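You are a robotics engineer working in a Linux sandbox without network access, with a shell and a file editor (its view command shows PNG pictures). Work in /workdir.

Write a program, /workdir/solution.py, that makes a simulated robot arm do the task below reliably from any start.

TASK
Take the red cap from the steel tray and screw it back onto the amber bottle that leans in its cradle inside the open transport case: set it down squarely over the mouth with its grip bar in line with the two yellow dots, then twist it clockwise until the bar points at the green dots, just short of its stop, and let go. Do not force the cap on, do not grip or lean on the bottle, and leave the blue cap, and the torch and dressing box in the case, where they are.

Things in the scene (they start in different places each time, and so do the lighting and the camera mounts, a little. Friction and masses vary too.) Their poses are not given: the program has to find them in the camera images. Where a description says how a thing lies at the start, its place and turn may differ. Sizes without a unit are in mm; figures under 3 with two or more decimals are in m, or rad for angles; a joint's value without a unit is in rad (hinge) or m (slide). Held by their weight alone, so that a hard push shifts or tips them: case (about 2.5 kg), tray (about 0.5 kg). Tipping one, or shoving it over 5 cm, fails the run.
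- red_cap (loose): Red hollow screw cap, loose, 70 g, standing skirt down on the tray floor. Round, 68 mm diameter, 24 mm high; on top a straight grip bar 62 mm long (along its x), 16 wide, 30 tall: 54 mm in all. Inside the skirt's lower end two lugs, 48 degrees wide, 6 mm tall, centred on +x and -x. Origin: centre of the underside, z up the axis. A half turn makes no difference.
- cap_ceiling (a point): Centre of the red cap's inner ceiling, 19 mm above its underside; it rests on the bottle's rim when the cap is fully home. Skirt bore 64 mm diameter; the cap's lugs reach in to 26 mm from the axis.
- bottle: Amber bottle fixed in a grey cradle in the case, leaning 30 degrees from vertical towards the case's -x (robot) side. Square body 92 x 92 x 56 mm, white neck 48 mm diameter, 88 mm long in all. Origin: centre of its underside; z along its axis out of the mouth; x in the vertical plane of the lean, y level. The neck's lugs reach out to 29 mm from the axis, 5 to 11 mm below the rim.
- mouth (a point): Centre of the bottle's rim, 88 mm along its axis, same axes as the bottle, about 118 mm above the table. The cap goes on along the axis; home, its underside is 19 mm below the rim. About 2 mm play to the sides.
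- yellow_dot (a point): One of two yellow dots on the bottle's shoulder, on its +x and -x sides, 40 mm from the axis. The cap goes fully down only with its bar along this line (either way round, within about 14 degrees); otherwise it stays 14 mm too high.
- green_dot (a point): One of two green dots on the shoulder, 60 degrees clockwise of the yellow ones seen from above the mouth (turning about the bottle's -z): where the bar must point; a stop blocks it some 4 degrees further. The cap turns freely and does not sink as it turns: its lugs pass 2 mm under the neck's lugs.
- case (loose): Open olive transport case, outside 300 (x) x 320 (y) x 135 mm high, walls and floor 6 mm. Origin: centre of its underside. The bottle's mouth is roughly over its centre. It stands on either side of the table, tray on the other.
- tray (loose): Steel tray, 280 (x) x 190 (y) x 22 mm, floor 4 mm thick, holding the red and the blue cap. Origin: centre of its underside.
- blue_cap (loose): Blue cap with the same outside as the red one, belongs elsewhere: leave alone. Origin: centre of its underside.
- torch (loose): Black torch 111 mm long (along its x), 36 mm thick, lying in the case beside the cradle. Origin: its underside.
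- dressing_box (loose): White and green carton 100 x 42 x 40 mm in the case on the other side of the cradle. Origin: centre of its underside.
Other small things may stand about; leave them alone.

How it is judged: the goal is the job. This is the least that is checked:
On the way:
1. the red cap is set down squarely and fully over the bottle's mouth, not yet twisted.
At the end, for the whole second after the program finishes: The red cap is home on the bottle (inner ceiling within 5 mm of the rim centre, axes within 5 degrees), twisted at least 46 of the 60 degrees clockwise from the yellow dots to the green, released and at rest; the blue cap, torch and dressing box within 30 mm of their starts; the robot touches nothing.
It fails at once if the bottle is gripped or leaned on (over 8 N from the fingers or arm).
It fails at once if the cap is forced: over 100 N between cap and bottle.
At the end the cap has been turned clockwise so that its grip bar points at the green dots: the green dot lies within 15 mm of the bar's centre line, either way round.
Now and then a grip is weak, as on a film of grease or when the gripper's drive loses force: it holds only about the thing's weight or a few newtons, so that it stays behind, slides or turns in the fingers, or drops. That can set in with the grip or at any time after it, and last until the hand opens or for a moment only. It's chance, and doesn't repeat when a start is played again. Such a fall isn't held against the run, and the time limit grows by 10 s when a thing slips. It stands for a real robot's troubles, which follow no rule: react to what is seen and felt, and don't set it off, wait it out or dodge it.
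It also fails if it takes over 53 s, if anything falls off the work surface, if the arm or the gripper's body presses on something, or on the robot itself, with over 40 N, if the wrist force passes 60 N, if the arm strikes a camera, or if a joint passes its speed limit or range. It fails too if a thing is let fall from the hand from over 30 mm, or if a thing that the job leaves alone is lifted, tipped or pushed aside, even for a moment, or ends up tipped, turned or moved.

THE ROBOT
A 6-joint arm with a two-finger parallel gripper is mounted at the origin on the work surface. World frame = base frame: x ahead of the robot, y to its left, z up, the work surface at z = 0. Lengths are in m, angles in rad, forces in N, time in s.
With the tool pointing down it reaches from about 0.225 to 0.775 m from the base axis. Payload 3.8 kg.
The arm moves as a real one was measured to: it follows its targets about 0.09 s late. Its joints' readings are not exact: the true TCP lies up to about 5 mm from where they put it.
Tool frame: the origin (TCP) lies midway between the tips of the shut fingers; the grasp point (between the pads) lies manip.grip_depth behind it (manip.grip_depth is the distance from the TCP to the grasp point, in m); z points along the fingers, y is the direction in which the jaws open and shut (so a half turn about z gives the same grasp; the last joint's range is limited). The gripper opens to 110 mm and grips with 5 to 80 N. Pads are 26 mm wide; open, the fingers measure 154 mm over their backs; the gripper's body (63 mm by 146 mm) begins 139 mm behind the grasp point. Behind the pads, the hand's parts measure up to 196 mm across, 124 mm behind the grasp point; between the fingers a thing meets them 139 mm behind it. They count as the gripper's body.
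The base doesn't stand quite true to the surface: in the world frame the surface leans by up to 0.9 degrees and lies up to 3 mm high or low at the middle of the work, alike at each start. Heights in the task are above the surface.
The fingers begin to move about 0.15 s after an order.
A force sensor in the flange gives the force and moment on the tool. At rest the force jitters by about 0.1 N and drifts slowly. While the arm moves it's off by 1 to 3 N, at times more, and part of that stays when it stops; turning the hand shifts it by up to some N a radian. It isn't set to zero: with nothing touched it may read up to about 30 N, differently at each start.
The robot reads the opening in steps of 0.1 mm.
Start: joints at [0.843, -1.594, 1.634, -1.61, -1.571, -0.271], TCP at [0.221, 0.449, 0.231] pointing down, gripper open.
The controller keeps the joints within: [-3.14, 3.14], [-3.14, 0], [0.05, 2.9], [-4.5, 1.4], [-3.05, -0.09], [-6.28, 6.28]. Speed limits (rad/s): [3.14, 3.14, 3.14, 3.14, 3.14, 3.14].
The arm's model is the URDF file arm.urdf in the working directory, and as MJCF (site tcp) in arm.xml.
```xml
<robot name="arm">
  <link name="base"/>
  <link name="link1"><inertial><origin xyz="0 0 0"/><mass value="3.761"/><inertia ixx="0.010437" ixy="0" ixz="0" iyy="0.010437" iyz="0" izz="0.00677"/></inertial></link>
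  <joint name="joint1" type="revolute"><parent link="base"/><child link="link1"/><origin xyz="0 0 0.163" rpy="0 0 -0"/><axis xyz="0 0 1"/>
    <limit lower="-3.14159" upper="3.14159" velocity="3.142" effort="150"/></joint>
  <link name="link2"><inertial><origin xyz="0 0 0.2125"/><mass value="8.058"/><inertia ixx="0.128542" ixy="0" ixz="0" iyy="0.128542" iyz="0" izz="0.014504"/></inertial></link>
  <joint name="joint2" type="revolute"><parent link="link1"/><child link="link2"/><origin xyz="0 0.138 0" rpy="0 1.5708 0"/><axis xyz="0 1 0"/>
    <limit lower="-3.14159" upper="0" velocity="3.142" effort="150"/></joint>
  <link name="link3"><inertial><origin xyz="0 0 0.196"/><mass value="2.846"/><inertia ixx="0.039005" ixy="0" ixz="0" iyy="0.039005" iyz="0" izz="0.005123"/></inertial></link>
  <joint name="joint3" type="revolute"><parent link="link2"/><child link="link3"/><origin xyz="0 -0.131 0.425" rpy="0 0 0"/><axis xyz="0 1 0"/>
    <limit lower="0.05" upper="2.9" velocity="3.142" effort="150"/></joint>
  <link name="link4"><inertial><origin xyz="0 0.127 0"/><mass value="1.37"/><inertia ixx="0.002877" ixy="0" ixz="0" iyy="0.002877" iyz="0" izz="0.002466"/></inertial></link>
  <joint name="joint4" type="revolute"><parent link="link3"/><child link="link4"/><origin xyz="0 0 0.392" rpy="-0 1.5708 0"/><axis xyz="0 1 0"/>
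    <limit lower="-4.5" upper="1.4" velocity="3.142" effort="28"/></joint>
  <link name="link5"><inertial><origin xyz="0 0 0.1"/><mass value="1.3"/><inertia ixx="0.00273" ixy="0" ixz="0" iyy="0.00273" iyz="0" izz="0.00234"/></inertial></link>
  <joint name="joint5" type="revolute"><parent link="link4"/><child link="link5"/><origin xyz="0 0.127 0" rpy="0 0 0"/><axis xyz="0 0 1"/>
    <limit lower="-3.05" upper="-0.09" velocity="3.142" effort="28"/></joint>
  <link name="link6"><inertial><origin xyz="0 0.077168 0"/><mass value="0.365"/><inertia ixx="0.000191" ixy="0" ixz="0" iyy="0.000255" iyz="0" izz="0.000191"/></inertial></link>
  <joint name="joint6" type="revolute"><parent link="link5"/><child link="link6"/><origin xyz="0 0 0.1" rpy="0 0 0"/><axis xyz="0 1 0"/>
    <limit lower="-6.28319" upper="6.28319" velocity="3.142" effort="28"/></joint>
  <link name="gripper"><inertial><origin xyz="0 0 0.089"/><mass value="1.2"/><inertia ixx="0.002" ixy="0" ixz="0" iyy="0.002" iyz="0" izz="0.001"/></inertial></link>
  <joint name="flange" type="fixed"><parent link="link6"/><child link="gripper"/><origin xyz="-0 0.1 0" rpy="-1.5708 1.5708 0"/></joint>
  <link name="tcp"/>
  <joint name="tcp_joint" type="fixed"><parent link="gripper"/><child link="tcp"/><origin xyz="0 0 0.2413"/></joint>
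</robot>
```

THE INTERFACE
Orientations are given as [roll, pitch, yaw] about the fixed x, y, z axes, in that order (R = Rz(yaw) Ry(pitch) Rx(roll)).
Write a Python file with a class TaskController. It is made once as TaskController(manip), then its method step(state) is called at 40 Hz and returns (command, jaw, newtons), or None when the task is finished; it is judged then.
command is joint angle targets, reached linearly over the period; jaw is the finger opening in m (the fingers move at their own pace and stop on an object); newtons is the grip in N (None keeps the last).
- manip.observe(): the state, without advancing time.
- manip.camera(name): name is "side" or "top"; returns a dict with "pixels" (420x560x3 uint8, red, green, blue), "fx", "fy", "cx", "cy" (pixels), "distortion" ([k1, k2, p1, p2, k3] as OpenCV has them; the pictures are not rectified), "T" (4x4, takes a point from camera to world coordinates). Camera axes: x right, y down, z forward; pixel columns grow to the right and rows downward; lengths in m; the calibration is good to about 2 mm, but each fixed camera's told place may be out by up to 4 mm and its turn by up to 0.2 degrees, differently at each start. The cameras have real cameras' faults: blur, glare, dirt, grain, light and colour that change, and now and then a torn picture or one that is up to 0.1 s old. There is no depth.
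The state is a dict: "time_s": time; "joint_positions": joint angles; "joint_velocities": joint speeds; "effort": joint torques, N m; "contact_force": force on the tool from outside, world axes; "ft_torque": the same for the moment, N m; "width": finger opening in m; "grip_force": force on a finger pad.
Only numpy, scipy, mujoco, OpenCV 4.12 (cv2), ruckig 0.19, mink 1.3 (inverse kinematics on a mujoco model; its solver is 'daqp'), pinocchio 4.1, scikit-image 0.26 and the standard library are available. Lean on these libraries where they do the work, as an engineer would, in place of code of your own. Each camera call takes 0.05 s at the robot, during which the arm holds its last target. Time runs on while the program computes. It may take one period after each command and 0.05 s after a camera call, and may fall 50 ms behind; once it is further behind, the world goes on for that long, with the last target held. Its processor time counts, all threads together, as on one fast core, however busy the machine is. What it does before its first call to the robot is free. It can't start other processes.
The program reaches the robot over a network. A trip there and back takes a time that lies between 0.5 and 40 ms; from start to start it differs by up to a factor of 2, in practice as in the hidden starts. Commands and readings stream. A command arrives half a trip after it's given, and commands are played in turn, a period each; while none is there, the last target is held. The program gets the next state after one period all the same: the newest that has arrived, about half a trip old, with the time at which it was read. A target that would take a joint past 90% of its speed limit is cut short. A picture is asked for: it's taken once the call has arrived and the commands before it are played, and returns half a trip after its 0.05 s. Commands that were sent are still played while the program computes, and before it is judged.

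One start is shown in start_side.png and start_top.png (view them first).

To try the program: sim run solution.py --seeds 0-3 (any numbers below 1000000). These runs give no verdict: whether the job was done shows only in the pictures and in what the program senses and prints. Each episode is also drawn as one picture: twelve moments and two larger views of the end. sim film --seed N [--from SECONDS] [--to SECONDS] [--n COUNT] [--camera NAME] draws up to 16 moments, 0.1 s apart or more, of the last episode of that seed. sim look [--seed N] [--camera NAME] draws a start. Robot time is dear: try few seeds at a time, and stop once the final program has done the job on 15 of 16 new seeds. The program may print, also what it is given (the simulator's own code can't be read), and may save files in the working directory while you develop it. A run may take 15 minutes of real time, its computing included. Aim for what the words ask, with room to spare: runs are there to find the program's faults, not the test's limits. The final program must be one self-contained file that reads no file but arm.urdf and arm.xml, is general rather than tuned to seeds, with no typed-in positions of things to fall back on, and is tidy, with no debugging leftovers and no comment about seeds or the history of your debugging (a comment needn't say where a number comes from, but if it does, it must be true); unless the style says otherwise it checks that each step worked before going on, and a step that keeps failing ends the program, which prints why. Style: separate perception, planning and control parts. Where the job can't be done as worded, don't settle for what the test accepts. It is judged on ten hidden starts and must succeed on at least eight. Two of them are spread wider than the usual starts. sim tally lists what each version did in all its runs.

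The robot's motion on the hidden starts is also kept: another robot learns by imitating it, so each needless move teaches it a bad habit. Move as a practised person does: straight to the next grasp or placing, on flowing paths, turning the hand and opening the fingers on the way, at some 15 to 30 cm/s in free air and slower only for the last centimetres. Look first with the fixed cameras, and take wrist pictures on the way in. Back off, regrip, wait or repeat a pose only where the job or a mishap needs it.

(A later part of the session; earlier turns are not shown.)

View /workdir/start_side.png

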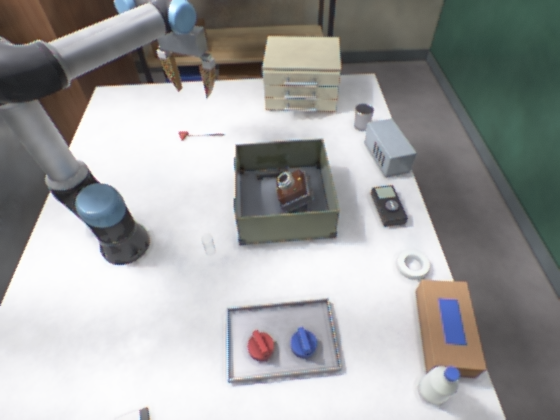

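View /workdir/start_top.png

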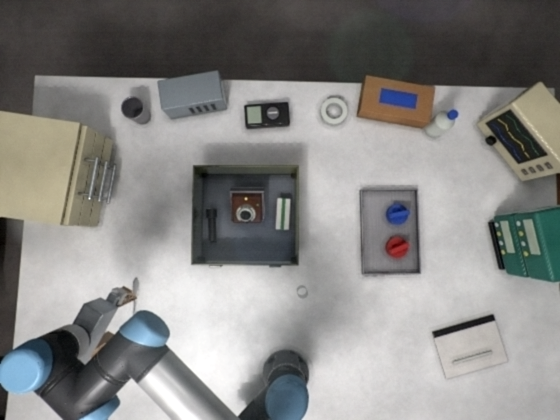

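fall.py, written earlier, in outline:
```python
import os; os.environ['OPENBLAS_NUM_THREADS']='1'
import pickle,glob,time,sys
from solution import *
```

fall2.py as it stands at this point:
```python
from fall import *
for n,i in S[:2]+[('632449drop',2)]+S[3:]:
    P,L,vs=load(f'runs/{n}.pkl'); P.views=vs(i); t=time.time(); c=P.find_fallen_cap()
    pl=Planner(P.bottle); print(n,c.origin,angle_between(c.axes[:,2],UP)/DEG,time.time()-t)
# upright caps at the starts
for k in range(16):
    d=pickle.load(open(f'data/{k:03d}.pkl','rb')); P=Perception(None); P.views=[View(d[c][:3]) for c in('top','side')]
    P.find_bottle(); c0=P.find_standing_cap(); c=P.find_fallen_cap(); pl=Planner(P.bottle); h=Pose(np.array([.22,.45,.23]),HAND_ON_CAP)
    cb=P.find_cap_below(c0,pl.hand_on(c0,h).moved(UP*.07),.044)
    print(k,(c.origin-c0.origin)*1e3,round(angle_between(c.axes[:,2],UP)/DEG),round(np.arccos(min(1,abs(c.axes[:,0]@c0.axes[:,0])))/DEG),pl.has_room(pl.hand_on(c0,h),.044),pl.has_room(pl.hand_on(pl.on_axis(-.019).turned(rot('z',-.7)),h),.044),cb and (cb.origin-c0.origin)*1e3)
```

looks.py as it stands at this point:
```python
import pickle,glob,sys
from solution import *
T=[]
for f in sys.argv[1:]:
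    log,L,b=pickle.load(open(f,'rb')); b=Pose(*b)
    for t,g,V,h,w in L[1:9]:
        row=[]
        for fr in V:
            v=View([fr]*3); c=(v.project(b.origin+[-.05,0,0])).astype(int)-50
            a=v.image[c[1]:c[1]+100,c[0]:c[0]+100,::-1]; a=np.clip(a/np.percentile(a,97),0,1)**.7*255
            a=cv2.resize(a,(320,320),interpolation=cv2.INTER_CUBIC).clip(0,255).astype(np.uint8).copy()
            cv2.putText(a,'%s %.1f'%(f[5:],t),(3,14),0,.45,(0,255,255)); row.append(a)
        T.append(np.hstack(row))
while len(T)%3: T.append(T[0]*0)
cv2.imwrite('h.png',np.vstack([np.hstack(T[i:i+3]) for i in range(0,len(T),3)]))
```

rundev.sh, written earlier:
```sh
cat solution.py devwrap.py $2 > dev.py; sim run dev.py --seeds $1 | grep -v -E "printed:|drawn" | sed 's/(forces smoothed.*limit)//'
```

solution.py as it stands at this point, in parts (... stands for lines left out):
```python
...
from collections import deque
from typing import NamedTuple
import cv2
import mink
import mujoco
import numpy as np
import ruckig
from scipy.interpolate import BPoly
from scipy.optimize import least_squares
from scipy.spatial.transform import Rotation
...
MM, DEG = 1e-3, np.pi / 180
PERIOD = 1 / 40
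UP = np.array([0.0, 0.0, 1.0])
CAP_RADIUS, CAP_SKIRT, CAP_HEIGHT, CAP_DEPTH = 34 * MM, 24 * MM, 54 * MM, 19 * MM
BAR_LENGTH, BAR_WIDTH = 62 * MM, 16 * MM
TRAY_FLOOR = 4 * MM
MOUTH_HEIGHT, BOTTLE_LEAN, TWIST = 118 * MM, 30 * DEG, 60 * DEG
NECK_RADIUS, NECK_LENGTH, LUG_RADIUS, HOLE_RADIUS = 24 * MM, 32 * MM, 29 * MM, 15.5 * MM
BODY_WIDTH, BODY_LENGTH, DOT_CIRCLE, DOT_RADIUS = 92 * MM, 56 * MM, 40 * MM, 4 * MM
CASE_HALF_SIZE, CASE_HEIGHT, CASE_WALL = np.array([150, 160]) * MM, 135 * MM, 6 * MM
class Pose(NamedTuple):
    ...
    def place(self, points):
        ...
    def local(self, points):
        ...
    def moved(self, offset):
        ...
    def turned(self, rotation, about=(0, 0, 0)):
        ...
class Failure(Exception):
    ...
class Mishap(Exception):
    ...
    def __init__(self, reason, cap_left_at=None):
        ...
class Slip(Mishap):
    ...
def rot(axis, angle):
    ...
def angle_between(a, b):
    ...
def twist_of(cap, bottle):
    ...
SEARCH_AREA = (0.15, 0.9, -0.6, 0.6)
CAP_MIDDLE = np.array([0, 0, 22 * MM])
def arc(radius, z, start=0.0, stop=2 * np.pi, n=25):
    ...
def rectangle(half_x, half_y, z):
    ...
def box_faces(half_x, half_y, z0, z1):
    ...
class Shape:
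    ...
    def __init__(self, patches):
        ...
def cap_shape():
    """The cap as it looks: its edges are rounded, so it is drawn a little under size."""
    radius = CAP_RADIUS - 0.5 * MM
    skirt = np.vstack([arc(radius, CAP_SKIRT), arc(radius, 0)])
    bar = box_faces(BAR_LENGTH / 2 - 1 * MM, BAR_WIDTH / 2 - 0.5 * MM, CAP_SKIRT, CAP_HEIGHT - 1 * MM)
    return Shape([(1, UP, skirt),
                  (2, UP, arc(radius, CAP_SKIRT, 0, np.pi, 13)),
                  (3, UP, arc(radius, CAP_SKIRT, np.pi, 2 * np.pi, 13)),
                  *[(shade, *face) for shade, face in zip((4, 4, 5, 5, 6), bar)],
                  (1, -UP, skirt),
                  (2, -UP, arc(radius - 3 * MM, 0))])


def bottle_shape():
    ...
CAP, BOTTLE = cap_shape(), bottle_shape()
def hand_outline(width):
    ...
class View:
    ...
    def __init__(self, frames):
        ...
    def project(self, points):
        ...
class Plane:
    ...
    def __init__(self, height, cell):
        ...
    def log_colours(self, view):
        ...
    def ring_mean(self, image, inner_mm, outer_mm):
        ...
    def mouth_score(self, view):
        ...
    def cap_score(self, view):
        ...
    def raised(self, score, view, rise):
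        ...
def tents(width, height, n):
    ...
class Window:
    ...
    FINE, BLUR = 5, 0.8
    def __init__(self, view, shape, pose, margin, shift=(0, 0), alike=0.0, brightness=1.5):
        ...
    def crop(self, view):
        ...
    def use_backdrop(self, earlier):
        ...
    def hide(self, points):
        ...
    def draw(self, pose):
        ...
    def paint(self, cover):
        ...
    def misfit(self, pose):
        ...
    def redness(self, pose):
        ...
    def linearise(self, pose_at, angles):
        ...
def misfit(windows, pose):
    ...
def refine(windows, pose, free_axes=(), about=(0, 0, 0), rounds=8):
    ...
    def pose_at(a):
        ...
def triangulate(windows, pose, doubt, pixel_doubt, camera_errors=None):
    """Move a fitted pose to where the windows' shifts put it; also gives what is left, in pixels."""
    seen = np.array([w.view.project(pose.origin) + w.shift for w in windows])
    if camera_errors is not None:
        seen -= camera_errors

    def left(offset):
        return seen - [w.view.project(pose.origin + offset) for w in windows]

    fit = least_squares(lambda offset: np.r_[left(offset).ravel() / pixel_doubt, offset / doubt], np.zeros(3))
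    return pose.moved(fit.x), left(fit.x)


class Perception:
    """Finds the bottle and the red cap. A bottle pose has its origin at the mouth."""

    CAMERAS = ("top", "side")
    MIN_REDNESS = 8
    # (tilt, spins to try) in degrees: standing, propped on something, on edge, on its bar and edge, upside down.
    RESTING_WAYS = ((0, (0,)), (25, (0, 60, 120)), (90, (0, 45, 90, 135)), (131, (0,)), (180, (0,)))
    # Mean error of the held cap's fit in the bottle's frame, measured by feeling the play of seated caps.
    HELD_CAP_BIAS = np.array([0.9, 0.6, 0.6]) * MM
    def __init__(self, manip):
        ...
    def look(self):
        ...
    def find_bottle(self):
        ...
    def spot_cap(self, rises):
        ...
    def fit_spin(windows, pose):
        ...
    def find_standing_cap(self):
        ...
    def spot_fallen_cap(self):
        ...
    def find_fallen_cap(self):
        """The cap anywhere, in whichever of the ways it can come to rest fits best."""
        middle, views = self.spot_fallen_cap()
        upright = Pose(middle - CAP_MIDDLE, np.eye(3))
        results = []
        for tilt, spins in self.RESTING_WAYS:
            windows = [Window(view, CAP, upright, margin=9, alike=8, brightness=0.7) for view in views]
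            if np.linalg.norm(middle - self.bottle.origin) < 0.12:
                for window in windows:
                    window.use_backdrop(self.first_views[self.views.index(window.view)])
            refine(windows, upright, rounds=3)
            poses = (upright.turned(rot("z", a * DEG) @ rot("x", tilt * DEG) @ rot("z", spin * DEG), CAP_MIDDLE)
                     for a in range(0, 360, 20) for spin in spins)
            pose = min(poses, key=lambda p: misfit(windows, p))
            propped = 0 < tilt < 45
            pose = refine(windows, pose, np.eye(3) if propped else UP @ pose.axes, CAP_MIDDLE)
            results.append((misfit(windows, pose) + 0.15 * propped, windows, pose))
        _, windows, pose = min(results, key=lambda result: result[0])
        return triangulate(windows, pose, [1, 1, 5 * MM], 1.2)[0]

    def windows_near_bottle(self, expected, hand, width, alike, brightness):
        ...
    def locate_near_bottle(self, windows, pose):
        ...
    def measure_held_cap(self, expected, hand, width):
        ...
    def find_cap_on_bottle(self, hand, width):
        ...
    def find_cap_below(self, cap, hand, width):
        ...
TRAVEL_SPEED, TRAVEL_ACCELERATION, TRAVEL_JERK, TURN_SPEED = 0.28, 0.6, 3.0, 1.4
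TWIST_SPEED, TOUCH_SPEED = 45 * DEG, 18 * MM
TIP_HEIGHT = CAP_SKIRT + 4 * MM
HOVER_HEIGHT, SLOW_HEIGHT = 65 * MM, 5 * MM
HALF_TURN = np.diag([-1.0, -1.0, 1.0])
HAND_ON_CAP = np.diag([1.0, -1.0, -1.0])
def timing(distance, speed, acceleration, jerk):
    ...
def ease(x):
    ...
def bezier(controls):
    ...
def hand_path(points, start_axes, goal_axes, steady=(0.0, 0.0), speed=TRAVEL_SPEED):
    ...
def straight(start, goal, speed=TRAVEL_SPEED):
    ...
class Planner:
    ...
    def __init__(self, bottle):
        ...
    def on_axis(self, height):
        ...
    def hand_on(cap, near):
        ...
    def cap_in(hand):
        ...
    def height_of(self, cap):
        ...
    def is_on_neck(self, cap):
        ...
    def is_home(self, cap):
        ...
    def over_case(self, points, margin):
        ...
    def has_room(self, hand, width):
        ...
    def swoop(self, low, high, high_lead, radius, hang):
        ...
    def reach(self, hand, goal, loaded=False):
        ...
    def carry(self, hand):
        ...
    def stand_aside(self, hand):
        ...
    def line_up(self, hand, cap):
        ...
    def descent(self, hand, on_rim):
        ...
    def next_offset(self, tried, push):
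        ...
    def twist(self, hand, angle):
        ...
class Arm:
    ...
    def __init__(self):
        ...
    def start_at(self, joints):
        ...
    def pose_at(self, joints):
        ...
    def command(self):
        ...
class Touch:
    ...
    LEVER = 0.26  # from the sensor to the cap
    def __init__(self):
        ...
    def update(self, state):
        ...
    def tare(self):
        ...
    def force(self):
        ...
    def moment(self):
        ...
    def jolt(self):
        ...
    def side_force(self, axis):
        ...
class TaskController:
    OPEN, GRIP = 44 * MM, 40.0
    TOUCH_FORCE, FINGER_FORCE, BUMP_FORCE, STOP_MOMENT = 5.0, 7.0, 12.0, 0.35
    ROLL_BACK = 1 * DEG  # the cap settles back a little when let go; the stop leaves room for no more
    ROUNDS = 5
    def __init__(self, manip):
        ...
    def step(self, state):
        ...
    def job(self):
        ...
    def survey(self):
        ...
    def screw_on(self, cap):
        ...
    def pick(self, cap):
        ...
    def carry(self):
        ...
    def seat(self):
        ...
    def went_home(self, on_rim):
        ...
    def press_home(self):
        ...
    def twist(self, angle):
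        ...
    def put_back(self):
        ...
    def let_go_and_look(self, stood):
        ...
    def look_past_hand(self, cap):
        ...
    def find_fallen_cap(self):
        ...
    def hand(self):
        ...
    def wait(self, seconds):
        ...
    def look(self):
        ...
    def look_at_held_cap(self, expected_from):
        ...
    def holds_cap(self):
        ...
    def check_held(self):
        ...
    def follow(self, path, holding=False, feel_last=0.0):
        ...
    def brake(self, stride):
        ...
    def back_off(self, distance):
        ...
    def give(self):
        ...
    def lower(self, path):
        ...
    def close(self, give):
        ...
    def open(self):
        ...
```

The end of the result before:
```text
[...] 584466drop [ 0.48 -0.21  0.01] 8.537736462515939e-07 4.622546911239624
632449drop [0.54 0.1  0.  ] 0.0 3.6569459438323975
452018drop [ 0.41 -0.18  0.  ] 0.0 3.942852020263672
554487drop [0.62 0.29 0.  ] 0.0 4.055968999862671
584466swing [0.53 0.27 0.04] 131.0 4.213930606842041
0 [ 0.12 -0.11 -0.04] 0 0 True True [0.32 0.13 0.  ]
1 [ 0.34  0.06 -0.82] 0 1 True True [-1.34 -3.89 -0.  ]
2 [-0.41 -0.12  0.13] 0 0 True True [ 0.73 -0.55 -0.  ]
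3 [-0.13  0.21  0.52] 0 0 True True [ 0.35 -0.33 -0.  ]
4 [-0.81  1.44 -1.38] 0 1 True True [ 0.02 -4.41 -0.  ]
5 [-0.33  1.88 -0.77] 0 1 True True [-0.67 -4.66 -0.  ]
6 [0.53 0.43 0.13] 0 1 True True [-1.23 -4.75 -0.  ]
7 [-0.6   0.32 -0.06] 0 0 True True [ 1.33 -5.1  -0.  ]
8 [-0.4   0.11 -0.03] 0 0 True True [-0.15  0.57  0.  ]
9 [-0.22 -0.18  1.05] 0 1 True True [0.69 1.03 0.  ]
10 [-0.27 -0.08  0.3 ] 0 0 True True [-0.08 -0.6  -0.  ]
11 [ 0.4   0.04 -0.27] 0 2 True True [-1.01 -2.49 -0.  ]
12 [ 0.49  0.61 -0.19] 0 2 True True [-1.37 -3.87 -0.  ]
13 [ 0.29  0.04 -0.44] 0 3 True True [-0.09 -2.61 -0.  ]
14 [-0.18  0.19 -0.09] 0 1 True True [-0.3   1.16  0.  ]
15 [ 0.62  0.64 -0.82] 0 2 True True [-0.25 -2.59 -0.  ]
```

```bash
cd /workdir; cat > fall3.py <<'E'
from fall import *
import solution
from multiprocessing import Pool
def mk(kind):
    radius=CAP_RADIUS-.5*MM; skirt=np.vstack([arc(radius,CAP_SKIRT),arc(radius,0)])
    bar=box_faces(BAR_LENGTH/2-MM,BAR_WIDTH/2-.5*MM,CAP_SKIRT,CAP_HEIGHT-MM)
    base=[(1,UP,skirt),(2,UP,arc(radius,CAP_SKIRT,0,np.pi,13)),(3,UP,arc(radius,CAP_SKIRT,np.pi,2*np.pi,13)),*[(s,*f) for s,f in zip((4,4,5,5,6),bar)],(1,-UP,skirt)]
    return Shape(base+[(2,-UP,arc(radius-3*MM,0))] if kind==0 else base+[(3,-UP,arc(radius,0)),(2,-UP,arc(radius-4*MM,0))])
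def go(a):
    n,i=a; P,L,vs=load(f'runs/{n}.pkl'); P.views=vs(i); o=n
    middle,views=P.spot_fallen_cap(); up=Pose(middle-CAP_MIDDLE,np.eye(3))
    for kind,alike,br,ref in ((0,8,.7,1),(1,8,.7,1),(1,8,.7,0),(1,20,.4,1),(1,3,.4,1)):
        r=[]
        for tilt in (0,131):
            W=[Window(v,mk(kind),up,9,alike=alike,brightness=br) for v in views]
            if ref and np.linalg.norm(middle-P.bottle.origin)<.18:
                for w in W: w.use_backdrop(P.first_views[P.views.index(w.view)])
            refine(W,up,rounds=3)
            for k in range(2):
                H=[up.turned(rot('z',a*DEG)@rot('x',tilt*DEG),CAP_MIDDLE) for a in range(0,360,20)]
                p=min(H,key=lambda p:misfit(W,p)); p=refine(W,p,UP@p.axes,CAP_MIDDLE,rounds=4)
            r.append([w.misfit(p) for w in W])
        o+='  '+str(np.diff(r,axis=0)[0])
    return o
print('\n'.join(Pool(4).map(go,S[:2]+[('632449drop',2)]+S[3:]+[('632449drop',0),('584466drop',0)][:0])))
E
python fall3.py
```

```text
584466swing  [-0.05 -0.21]  [-0.1  -0.25]  [-0.07 -0.22]  [-0.03 -0.31]  [ 0.01 -0.28]
584466drop  [ 0.36 -0.1 ]  [ 0.21 -0.24]  [ 0.1  -0.19]  [ 0.21 -0.28]  [ 0.26 -0.25]
632449drop  [0.42 0.59]  [0.05 0.6 ]  [0.05 0.6 ]  [0.66 0.75]  [0.63 0.76]
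452018drop  [0.3  0.61]  [0.34 0.59]  [0.34 0.59]  [0.45 0.86]  [0.31 0.75]
554487drop  [0.73 0.45]  [0.67 0.45]  [0.67 0.45]  [0.65 0.6 ]  [0.8  0.58]
584466swing  [-0.2  -0.01]  [-0.22 -0.  ]  [-0.22 -0.  ]  [-0.19 -0.06]  [-0.13  0.04]
```

```bash
cd /workdir; python - <<'E'
s=open('solution.py').read()
def rep(a,b,n=1):
    global s
    assert s.count(a)>=1,a
    s=s.replace(a,b)
rep('(2, -UP, arc(radius - 3 * MM, 0))])','(3, -UP, arc(radius, 0)),\n                  (2, -UP, arc(radius - 4 * MM, 0))])')
rep('margin=9, alike=8, brightness=0.7','margin=9, alike=20, brightness=0.4')
rep('''    # (tilt, spins to try) in degrees: standing, propped on something, on edge, on its bar and edge, upside down.
    RESTING_WAYS = ((0, (0,)), (25, (0, 60, 120)), (90, (0, 45, 90, 135)), (131, (0,)), (180, (0,)))
''','''    # (tilt, spins to try, handicap): a way that invites a grasp has to win clearly.
    RESTING_WAYS = ((0, (0,), 0.15),  # standing
                    (25, (0, 90), 0.3),  # propped on something
                    (90, (0, 90), 0),  # on its edge
                    (131, (0,), 0),  # on its bar and edge
                    (180, (0,), 0))  # upside down
''')
rep('for tilt, spins in self.RESTING_WAYS','for tilt, spins, handicap in self.RESTING_WAYS')
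rep('''            propped = 0 < tilt < 45
            pose = refine(windows, pose, np.eye(3) if propped else UP @ pose.axes, CAP_MIDDLE)
            results.append((misfit(windows, pose) + 0.15 * propped, windows, pose))
''','''            pose = refine(windows, pose, np.eye(3) if 0 < tilt < 45 else UP @ pose.axes, CAP_MIDDLE, rounds=6)
            results.append((misfit(windows, pose) / len(windows) + handicap, windows, pose))
''')
open('solution.py','w').write(s)
E
python fall2.py | cut -c1-70
cat > f_stay.py <<'E'

SUFFIX='stay'
_B2=TaskController
class TaskController(_B2):
    z0=None; done=False
    def fault(s,r):
        if s.tag=='carry' and not s.done:
            s.z0=s.z0 or s.hand.origin[2]
            if s.arm.target.origin[2]<s.z0+.015: return r[0],.019,r[2]
            s.done=True
        return r
E
sh rundev.sh 16 f_stay.py; (cat f_swing.py; echo "SW=20") > f1.py; sh rundev.sh 13 f1.py; (cat f_drop.py; echo "DROP=[125]") > f1.py; sh rundev.sh 17,18 f1.py
```

```text
584466swing [ 0.52 -0.18  0.04] 131.0 3.1590282917022705
584466drop [ 0.47 -0.22  0.04] 131.0 2.934377908706665
632449drop [0.54 0.1  0.  ] 8.537736462515939e-07 3.612917900085449
452018drop [ 0.41 -0.18  0.  ] 8.537736462515939e-07 3.939360141754150
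554487drop [0.62 0.29 0.  ] 0.0 3.5213687419891357
584466swing [0.53 0.27 0.04] 131.0 2.6406726837158203
0 [ 0.23 -0.24  0.32] 0 0 True True [0.32 0.13 0.  ]
1 [-0.95 -3.87 38.29] 180 89 True True [-1.34 -3.89 -0.  ]
2 [-0.5  -0.39  0.66] 0 1 True True [ 0.73 -0.55 -0.  ]
3 [-0.22 -0.09  0.75] 0 0 True True [ 0.35 -0.33 -0.  ]
4 [-1.09  2.52 -0.9 ] 0 4 True True [ 0.02 -4.41 -0.  ]
5 [-0.62  2.08 -0.  ] 0 3 True True [-0.67 -4.66 -0.  ]
6 [0.95 1.28 0.37] 0 1 True True [-1.23 -4.75 -0.  ]
7 [-0.66  0.97  0.11] 0 1 True True [ 1.33 -5.1  -0.  ]
8 [-0.43 -0.    0.48] 0 1 True True [-0.15  0.57  0.  ]
9 [-0.2  -0.38  1.59] 0 0 True True [0.69 1.03 0.  ]
10 [-0.18 -0.19  0.57] 0 1 True True [-0.08 -0.6  -0.  ]
11 [ 0.14  0.34 -0.42] 0 4 True True [-1.01 -2.49 -0.  ]
12 [ 0.76  0.87 -0.14] 0 2 True True [-1.37 -3.87 -0.  ]
13 [ 0.23  0.26 -0.44] 0 3 True True [-0.09 -2.61 -0.  ]
14 [-0.35 -0.01  0.23] 0 2 True True [-0.3   1.16  0.  ]
15 [ 0.51  0.65 -0.6 ] 0 2 True True [-0.25 -2.59 -0.  ]
seed 16: ran (17.94 s, 0.85 s of it while the program computed)
  peaks : {'wrist_N': 11.8, 'joint_speed': 0.47}
    Recovering: the cap slipped out of the fingers.
      5.8 find_cap_below [ -87.3 -387.   -80.6] tilt to bottle 30 to up 0 twist 38 [ 579.5 -187.9    4.1]
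      10.2 measure_held_cap [-4.8 -7.9 67.8] tilt to bottle 0 to up 30 twist -0 [554.3 190.4 173.9]
      12.8 depth 20.5 aside [0.5 0. ] F [ 0.8 -0.3  1.2]
      16.3 find_cap_on_bottle [  0.6  -2.6 -19.1] tilt to bottle 0 to up 30 twist 54 [602.  198.5 101.3]
    Done: the cap is home and seen twisted 54 degrees.
      runs/591837stay.pkl mouth [591.8 200.5 117.5] grip min 0.0 width 0.5..19.0 twist 61.0 Mz 0.09 Fmax 9.4
1 run
seed 13: ran (36.05 s, 1.79 s of it while the program computed)
  peaks : {'wrist_N': 14.17, 'joint_speed': 0.28}
      6.7 measure_held_cap [ 9.5 -1.5 63.1] tilt to bottle 0 to up 30 twist 0 [ 561.2 -196.8  177.8]
      7.7 depth -8.7 aside [-0.7  0. ] F [-2.1  0.   0.4]
      9.2 depth 11.4 aside [-3.3 -0. ] F [-1.3  0.5  6.9]
      9.7 measure_held_cap [ -1.7   0.3 -12.5] tilt to bottle 0 to up 30 twist 0 [ 589.2 -198.2  106.8]
      11.5 depth 11.7 aside [-4.3  2.5] F [-1.1 -0.1  5.7]
      12.0 measure_held_cap [ -2.5   3.3 -12.7] tilt to bottle 0 to up 30 twist 0 [ 589.  -195.2  106.2]
      13.5 measure_held_cap [-5.5  3.2 52.7] tilt to bottle 0 to up 30 twist 0 [ 554.  -191.3  161.3]
      14.5 depth -6.8 aside [-0.8  0. ] F [-3.7  1.1  0.5]
      16.0 depth 12.0 aside [-3.2  0. ] F [-1.6  1.7  7. ]
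      16.4 measure_held_cap [ -1.5   0.1 -13.8] tilt to bottle 0 to up 30 twist 0 [ 590.  -198.5  105.7]
      18.3 depth 12.6 aside [-4.2  2.6] F [-0.1  1.2  6.5]
      18.8 measure_held_cap [ -2.4   3.  -12.9] tilt to bottle 0 to up 30 twist 0 [ 589.2 -195.6  106. ]
    Recovering: the cap would not go on as it was held.
      24.5 find_cap_below [-125.4  445.1  -60.5] tilt to bottle 30 to up 0 twist -41 [557.5 253.1   3.3]
      28.4 measure_held_cap [ 0.4 -1.5 55.3] tilt to bottle 0 to up 30 twist 0 [ 557.2 -196.4  166.6]
      30.9 depth 19.0 aside [ 0.2 -0.1] F [-1.4  0.8  6.6]
      34.3 find_cap_on_bottle [ -2.2   1.5 -21.3] tilt to bottle 0 to up 30 twist 56 [ 593.3 -197.6   98.9]
    Done: the cap is home and seen twisted 56 degrees.
      runs/584466swing.pkl mouth [ 584.5 -198.   118.4] grip min 4.3 width 12.9..15.6 twist 61.0 Mz 0.03 Fmax 6.8
1 run
seed 17: ran (24.3 s, 3.18 s of it while the program computed)
  peaks : {'wrist_N': 18.36, 'joint_speed': 0.41}
      8.5 measure_held_cap [ 3.8  0.  70.8] tilt to bottle 0 to up 30 twist -0 [506.7 214.1 179.6]
      drop at 125 [492.2 215.  196.7]
    Recovering: the cap slipped out of the fingers.
      10.4 find_cap_on_bottle None
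      13.4 find_fallen_cap [-122.5  -19.5  -59.6] tilt to bottle 30 to up 0 twist -40 [461.2 197.5   3.5]
    Recovering: the fingers met something on the way to the cap.
      19.3 find_cap_on_bottle None
      22.4 find_fallen_cap [-191.3 -120.2  156.3] tilt to bottle 65 to up 90 twist 0 [287.4 108.3 156. ]
    Stopped: the cap has fallen over and its bar cannot be gripped.
      runs/538689drop.pkl mouth [538.7 211.9 116.3] grip min 0.0 width 13.1..19.8 []
seed 18: ran (14.51 s, 2.5 s of it while the program computed)
  peaks : {'wrist_N': 1.65, 'joint_speed': 0.32}
      7.0 measure_held_cap [-1.  -0.3 64.1] tilt to bottle 0 to up 30 twist 0 [ 478.9 -290.6  174.6]
      drop at 125 [ 465.6 -287.4  200.1]
    Recovering: the cap slipped out of the fingers.
      8.8 find_cap_on_bottle None
      11.7 find_fallen_cap [-89.5 -33.2 -34. ] tilt to bottle 109 to up 131 twist -45 [ 444.9 -316.9   45.5]
    Stopped: the cap has fallen over and its bar cannot be gripped.
      runs/511122drop.pkl mouth [ 511.1 -297.2  119.7] grip min 0.0 width 11.1..19.9 []
2 run
```

```bash
cd /workdir; python looks.py runs/538689drop.pkl runs/511122drop.pkl; sh rundev.sh 100-115 | grep -v -E "measure_held|Done"
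```

View /workdir/h.png

```text
seed 100: ran (15.86 s, 0.89 s of it while the program computed)
  peaks : {'wrist_N': 9.08, 'joint_speed': 0.34}
      10.9 depth 20.5 aside [-0.   0.1] F [0.1 0.6 3.9]
      14.3 find_cap_on_bottle [ -2.6   0.  -20.3] tilt to bottle 0 to up 30 twist 55 [606.9 115.4  99.1]
      runs/599272.pkl mouth [599.3 117.1 118. ] grip min 39.9 width 13.9..14.0 twist 61.0 Mz 0.18 Fmax 8.7
seed 101: ran (13.96 s, 0.75 s of it while the program computed)
  peaks : {'wrist_N': 11.36, 'joint_speed': 0.61}
      9.0 depth 17.5 aside [ 0.4 -0.2] F [1.7 0.1 2.2]
      12.4 find_cap_on_bottle [ -1.7  -1.4 -20. ] tilt to bottle 0 to up 30 twist 56 [ 596.4 -292.1   99.4]
      runs/587804.pkl mouth [ 587.8 -291.   117.6] grip min 39.9 width 13.9..14.0 twist 61.0 Mz 0.85 Fmax 8.4
seed 102: ran (16.62 s, 0.92 s of it while the program computed)
  peaks : {'wrist_N': 11.51, 'joint_speed': 0.49}
      11.7 depth 20.6 aside [0.4 0.1] F [0.4 0.4 1.2]
      15.1 find_cap_on_bottle [ -1.2  -2.1 -18.1] tilt to bottle 0 to up 30 twist 55 [549.2 302.3  98.8]
      runs/541481.pkl mouth [541.5 305.3 115.1] grip min 40.0 width 13.9..14.0 twist 61.0 Mz 0.28 Fmax 9.2
seed 103: ran (14.02 s, 0.87 s of it while the program computed)
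  peaks : {'wrist_N': 12.38, 'joint_speed': 0.25}
      9.0 depth 18.4 aside [ 0.3 -0.3] F [ 1.2 -0.5  2.3]
      12.5 find_cap_on_bottle [ -2.3  -1.  -21.4] tilt to bottle 0 to up 30 twist 56 [ 622.6 -229.7   98.7]
      runs/613785.pkl mouth [ 613.8 -230.2  118.4] grip min 40.0 width 13.9..13.9 twist 61.0 Mz 0.05 Fmax 3.5
seed 104: ran (15.39 s, 0.75 s of it while the program computed)
  peaks : {'wrist_N': 8.78, 'joint_speed': 0.47}
      10.4 depth 20.0 aside [0.3 0.1] F [ 1.4 -0.   2.2]
      13.9 find_cap_on_bottle [  0.1  -3.  -17.8] tilt to bottle 0 to up 30 twist 53 [491.3 206.8 102. ]
      runs/483062.pkl mouth [483.1 211.4 117.4] grip min 40.0 width 13.9..13.9 twist 61.0 Mz 0.02 Fmax 4.0
seed 105: ran (14.98 s, 0.64 s of it while the program computed)
  peaks : {'wrist_N': 11.12, 'joint_speed': 0.32}
      10.0 depth 19.0 aside [0.5 0. ] F [0.9 0.7 2.8]
      13.5 find_cap_on_bottle [ -1.5  -1.3 -18.8] tilt to bottle 0 to up 30 twist 53 [491.8 178.6  98.8]
      runs/483714.pkl mouth [483.7 180.  115.9] grip min 39.9 width 14.0..14.1 twist 61.0 Mz 0.12 Fmax 4.8
seed 106: ran (14.38 s, 0.95 s of it while the program computed)
  peaks : {'wrist_N': 12.54, 'joint_speed': 0.34}
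      9.4 depth 17.8 aside [ 0.4 -0.2] F [ 1.4 -0.3  2.8]
      12.8 find_cap_on_bottle [ -2.9   0.9 -23.4] tilt to bottle 0 to up 30 twist 55 [ 501.7 -310.2   97.1]
      runs/492437.pkl mouth [ 492.4 -309.5  118.8] grip min 39.9 width 13.9..14.0 twist 61.0 Mz 0.35 Fmax 10.8
seed 107: ran (15.12 s, 0.96 s of it while the program computed)
  peaks : {'wrist_N': 6.57, 'joint_speed': 0.6}
      9.4 depth 26.6 aside [ 0.2 -0.1] F [-0.   1.1  4.2]
      13.5 find_cap_on_bottle [ -1.4   0.  -21.1] tilt to bottle 0 to up 30 twist 54 [ 591.1 -205.   101.2]
      runs/581933.pkl mouth [ 581.9 -206.8  120.2] grip min 20.1 width 13.9..14.9 twist 61.0 Mz 0.07 Fmax 7.7
seed 108: ran (15.72 s, 0.55 s of it while the program computed)
  peaks : {'wrist_N': 9.51, 'joint_speed': 0.32}
      10.8 depth 19.4 aside [ 0.3 -0. ] F [ 0.6 -0.   2.1]
      14.3 find_cap_on_bottle [ -2.3  -1.1 -18.6] tilt to bottle 0 to up 30 twist 51 [571.3 110.2 102.5]
      runs/564070.pkl mouth [564.1 112.  119.7] grip min 40.0 width 13.9..13.9 twist 61.0 Mz 0.04 Fmax 3.4
seed 109: ran (14.57 s, 0.82 s of it while the program computed)
  peaks : {'wrist_N': 8.16, 'joint_speed': 0.47}
      9.4 depth 17.3 aside [ 0.3 -0.2] F [0.4 1.  7. ]
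      12.8 find_cap_on_bottle [ -2.4  -0.5 -18.9] tilt to bottle 0 to up 30 twist 52 [ 477.  -313.   105.1]
      runs/469705.pkl mouth [ 469.7 -311.8  122.7] grip min 5.1 width 13.0..15.5 twist 61.0 Mz 0.07 Fmax 7.1
seed 110: ran (14.13 s, 0.72 s of it while the program computed)
  peaks : {'wrist_N': 10.1, 'joint_speed': 0.25}
      9.1 depth 17.2 aside [ 0.3 -0.2] F [ 1.1 -0.8  1.6]
      12.6 find_cap_on_bottle [ -1.1  -0.9 -19.6] tilt to bottle 0 to up 30 twist 53 [ 575.9 -302.1  100.7]
      runs/567077.pkl mouth [ 567.1 -301.1  118.2] grip min 40.0 width 13.9..13.9 twist 61.0 Mz 0.14 Fmax 5.5
seed 111: ran (15.98 s, 0.61 s of it while the program computed)
  peaks : {'wrist_N': 11.5, 'joint_speed': 0.39}
      11.0 depth 21.1 aside [0.3 0.1] F [0.6 1.1 1.6]
      14.4 find_cap_on_bottle [  0.   -3.2 -18.9] tilt to bottle 0 to up 30 twist 57 [598.  253.5 102.5]
      runs/588324.pkl mouth [588.3 256.  118.9] grip min 40.0 width 13.9..13.9 twist 61.0 Mz 0.03 Fmax 4.1
seed 112: ran (15.79 s, 0.63 s of it while the program computed)
  peaks : {'wrist_N': 13.74, 'joint_speed': 0.44}
      10.8 depth 21.2 aside [0.4 0.2] F [0.6 0.2 2.6]
      14.3 find_cap_on_bottle [ -1.2  -0.9 -19.5] tilt to bottle 0 to up 30 twist 51 [500.5 239.4  98.7]
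      runs/492247.pkl mouth [492.2 242.5 116.2] grip min 40.0 width 13.9..14.0 twist 61.0 Mz 0.11 Fmax 10.8
seed 113: ran (14.67 s, 0.78 s of it while the program computed)
  peaks : {'wrist_N': 10.86, 'joint_speed': 0.62}
      9.7 depth 19.5 aside [0.4 0.1] F [0.5 0.2 2.4]
      13.1 find_cap_on_bottle [  3.8  -2.9 -19.5] tilt to bottle 0 to up 30 twist 55 [434.9 226.4 101.9]
      runs/421782.pkl mouth [421.8 228.7 116.9] grip min 40.0 width 13.9..13.9 twist 61.0 Mz 0.03 Fmax 6.7
seed 114: ran (14.1 s, 0.76 s of it while the program computed)
  peaks : {'wrist_N': 11.31, 'joint_speed': 0.27}
      9.0 depth 16.5 aside [ 0.3 -0.3] F [ 0.8 -0.3  2.2]
      12.5 find_cap_on_bottle [ -2.4  -2.4 -18.5] tilt to bottle 0 to up 30 twist 54 [ 567.5 -249.7  104.3]
      runs/560055.pkl mouth [ 560.1 -248.   121.6] grip min 40.0 width 13.8..13.8 twist 61.0 Mz 0.04 Fmax 4.6
seed 115: ran (14.02 s, 0.95 s of it while the program computed)
  peaks : {'wrist_N': 12.33, 'joint_speed': 0.34}
      8.9 depth 19.2 aside [ 0.4 -0.2] F [-0.2  1.2  6.5]
      12.3 find_cap_on_bottle [ -2.   -0.1 -22.8] tilt to bottle 0 to up 30 twist 52 [ 609.7 -199.1   96.2]
      runs/600152.pkl mouth [ 600.2 -200.5  116.9] grip min 6.0 width 13.3..15.6 twist 61.0 Mz 0.05 Fmax 6.6
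16 run
```

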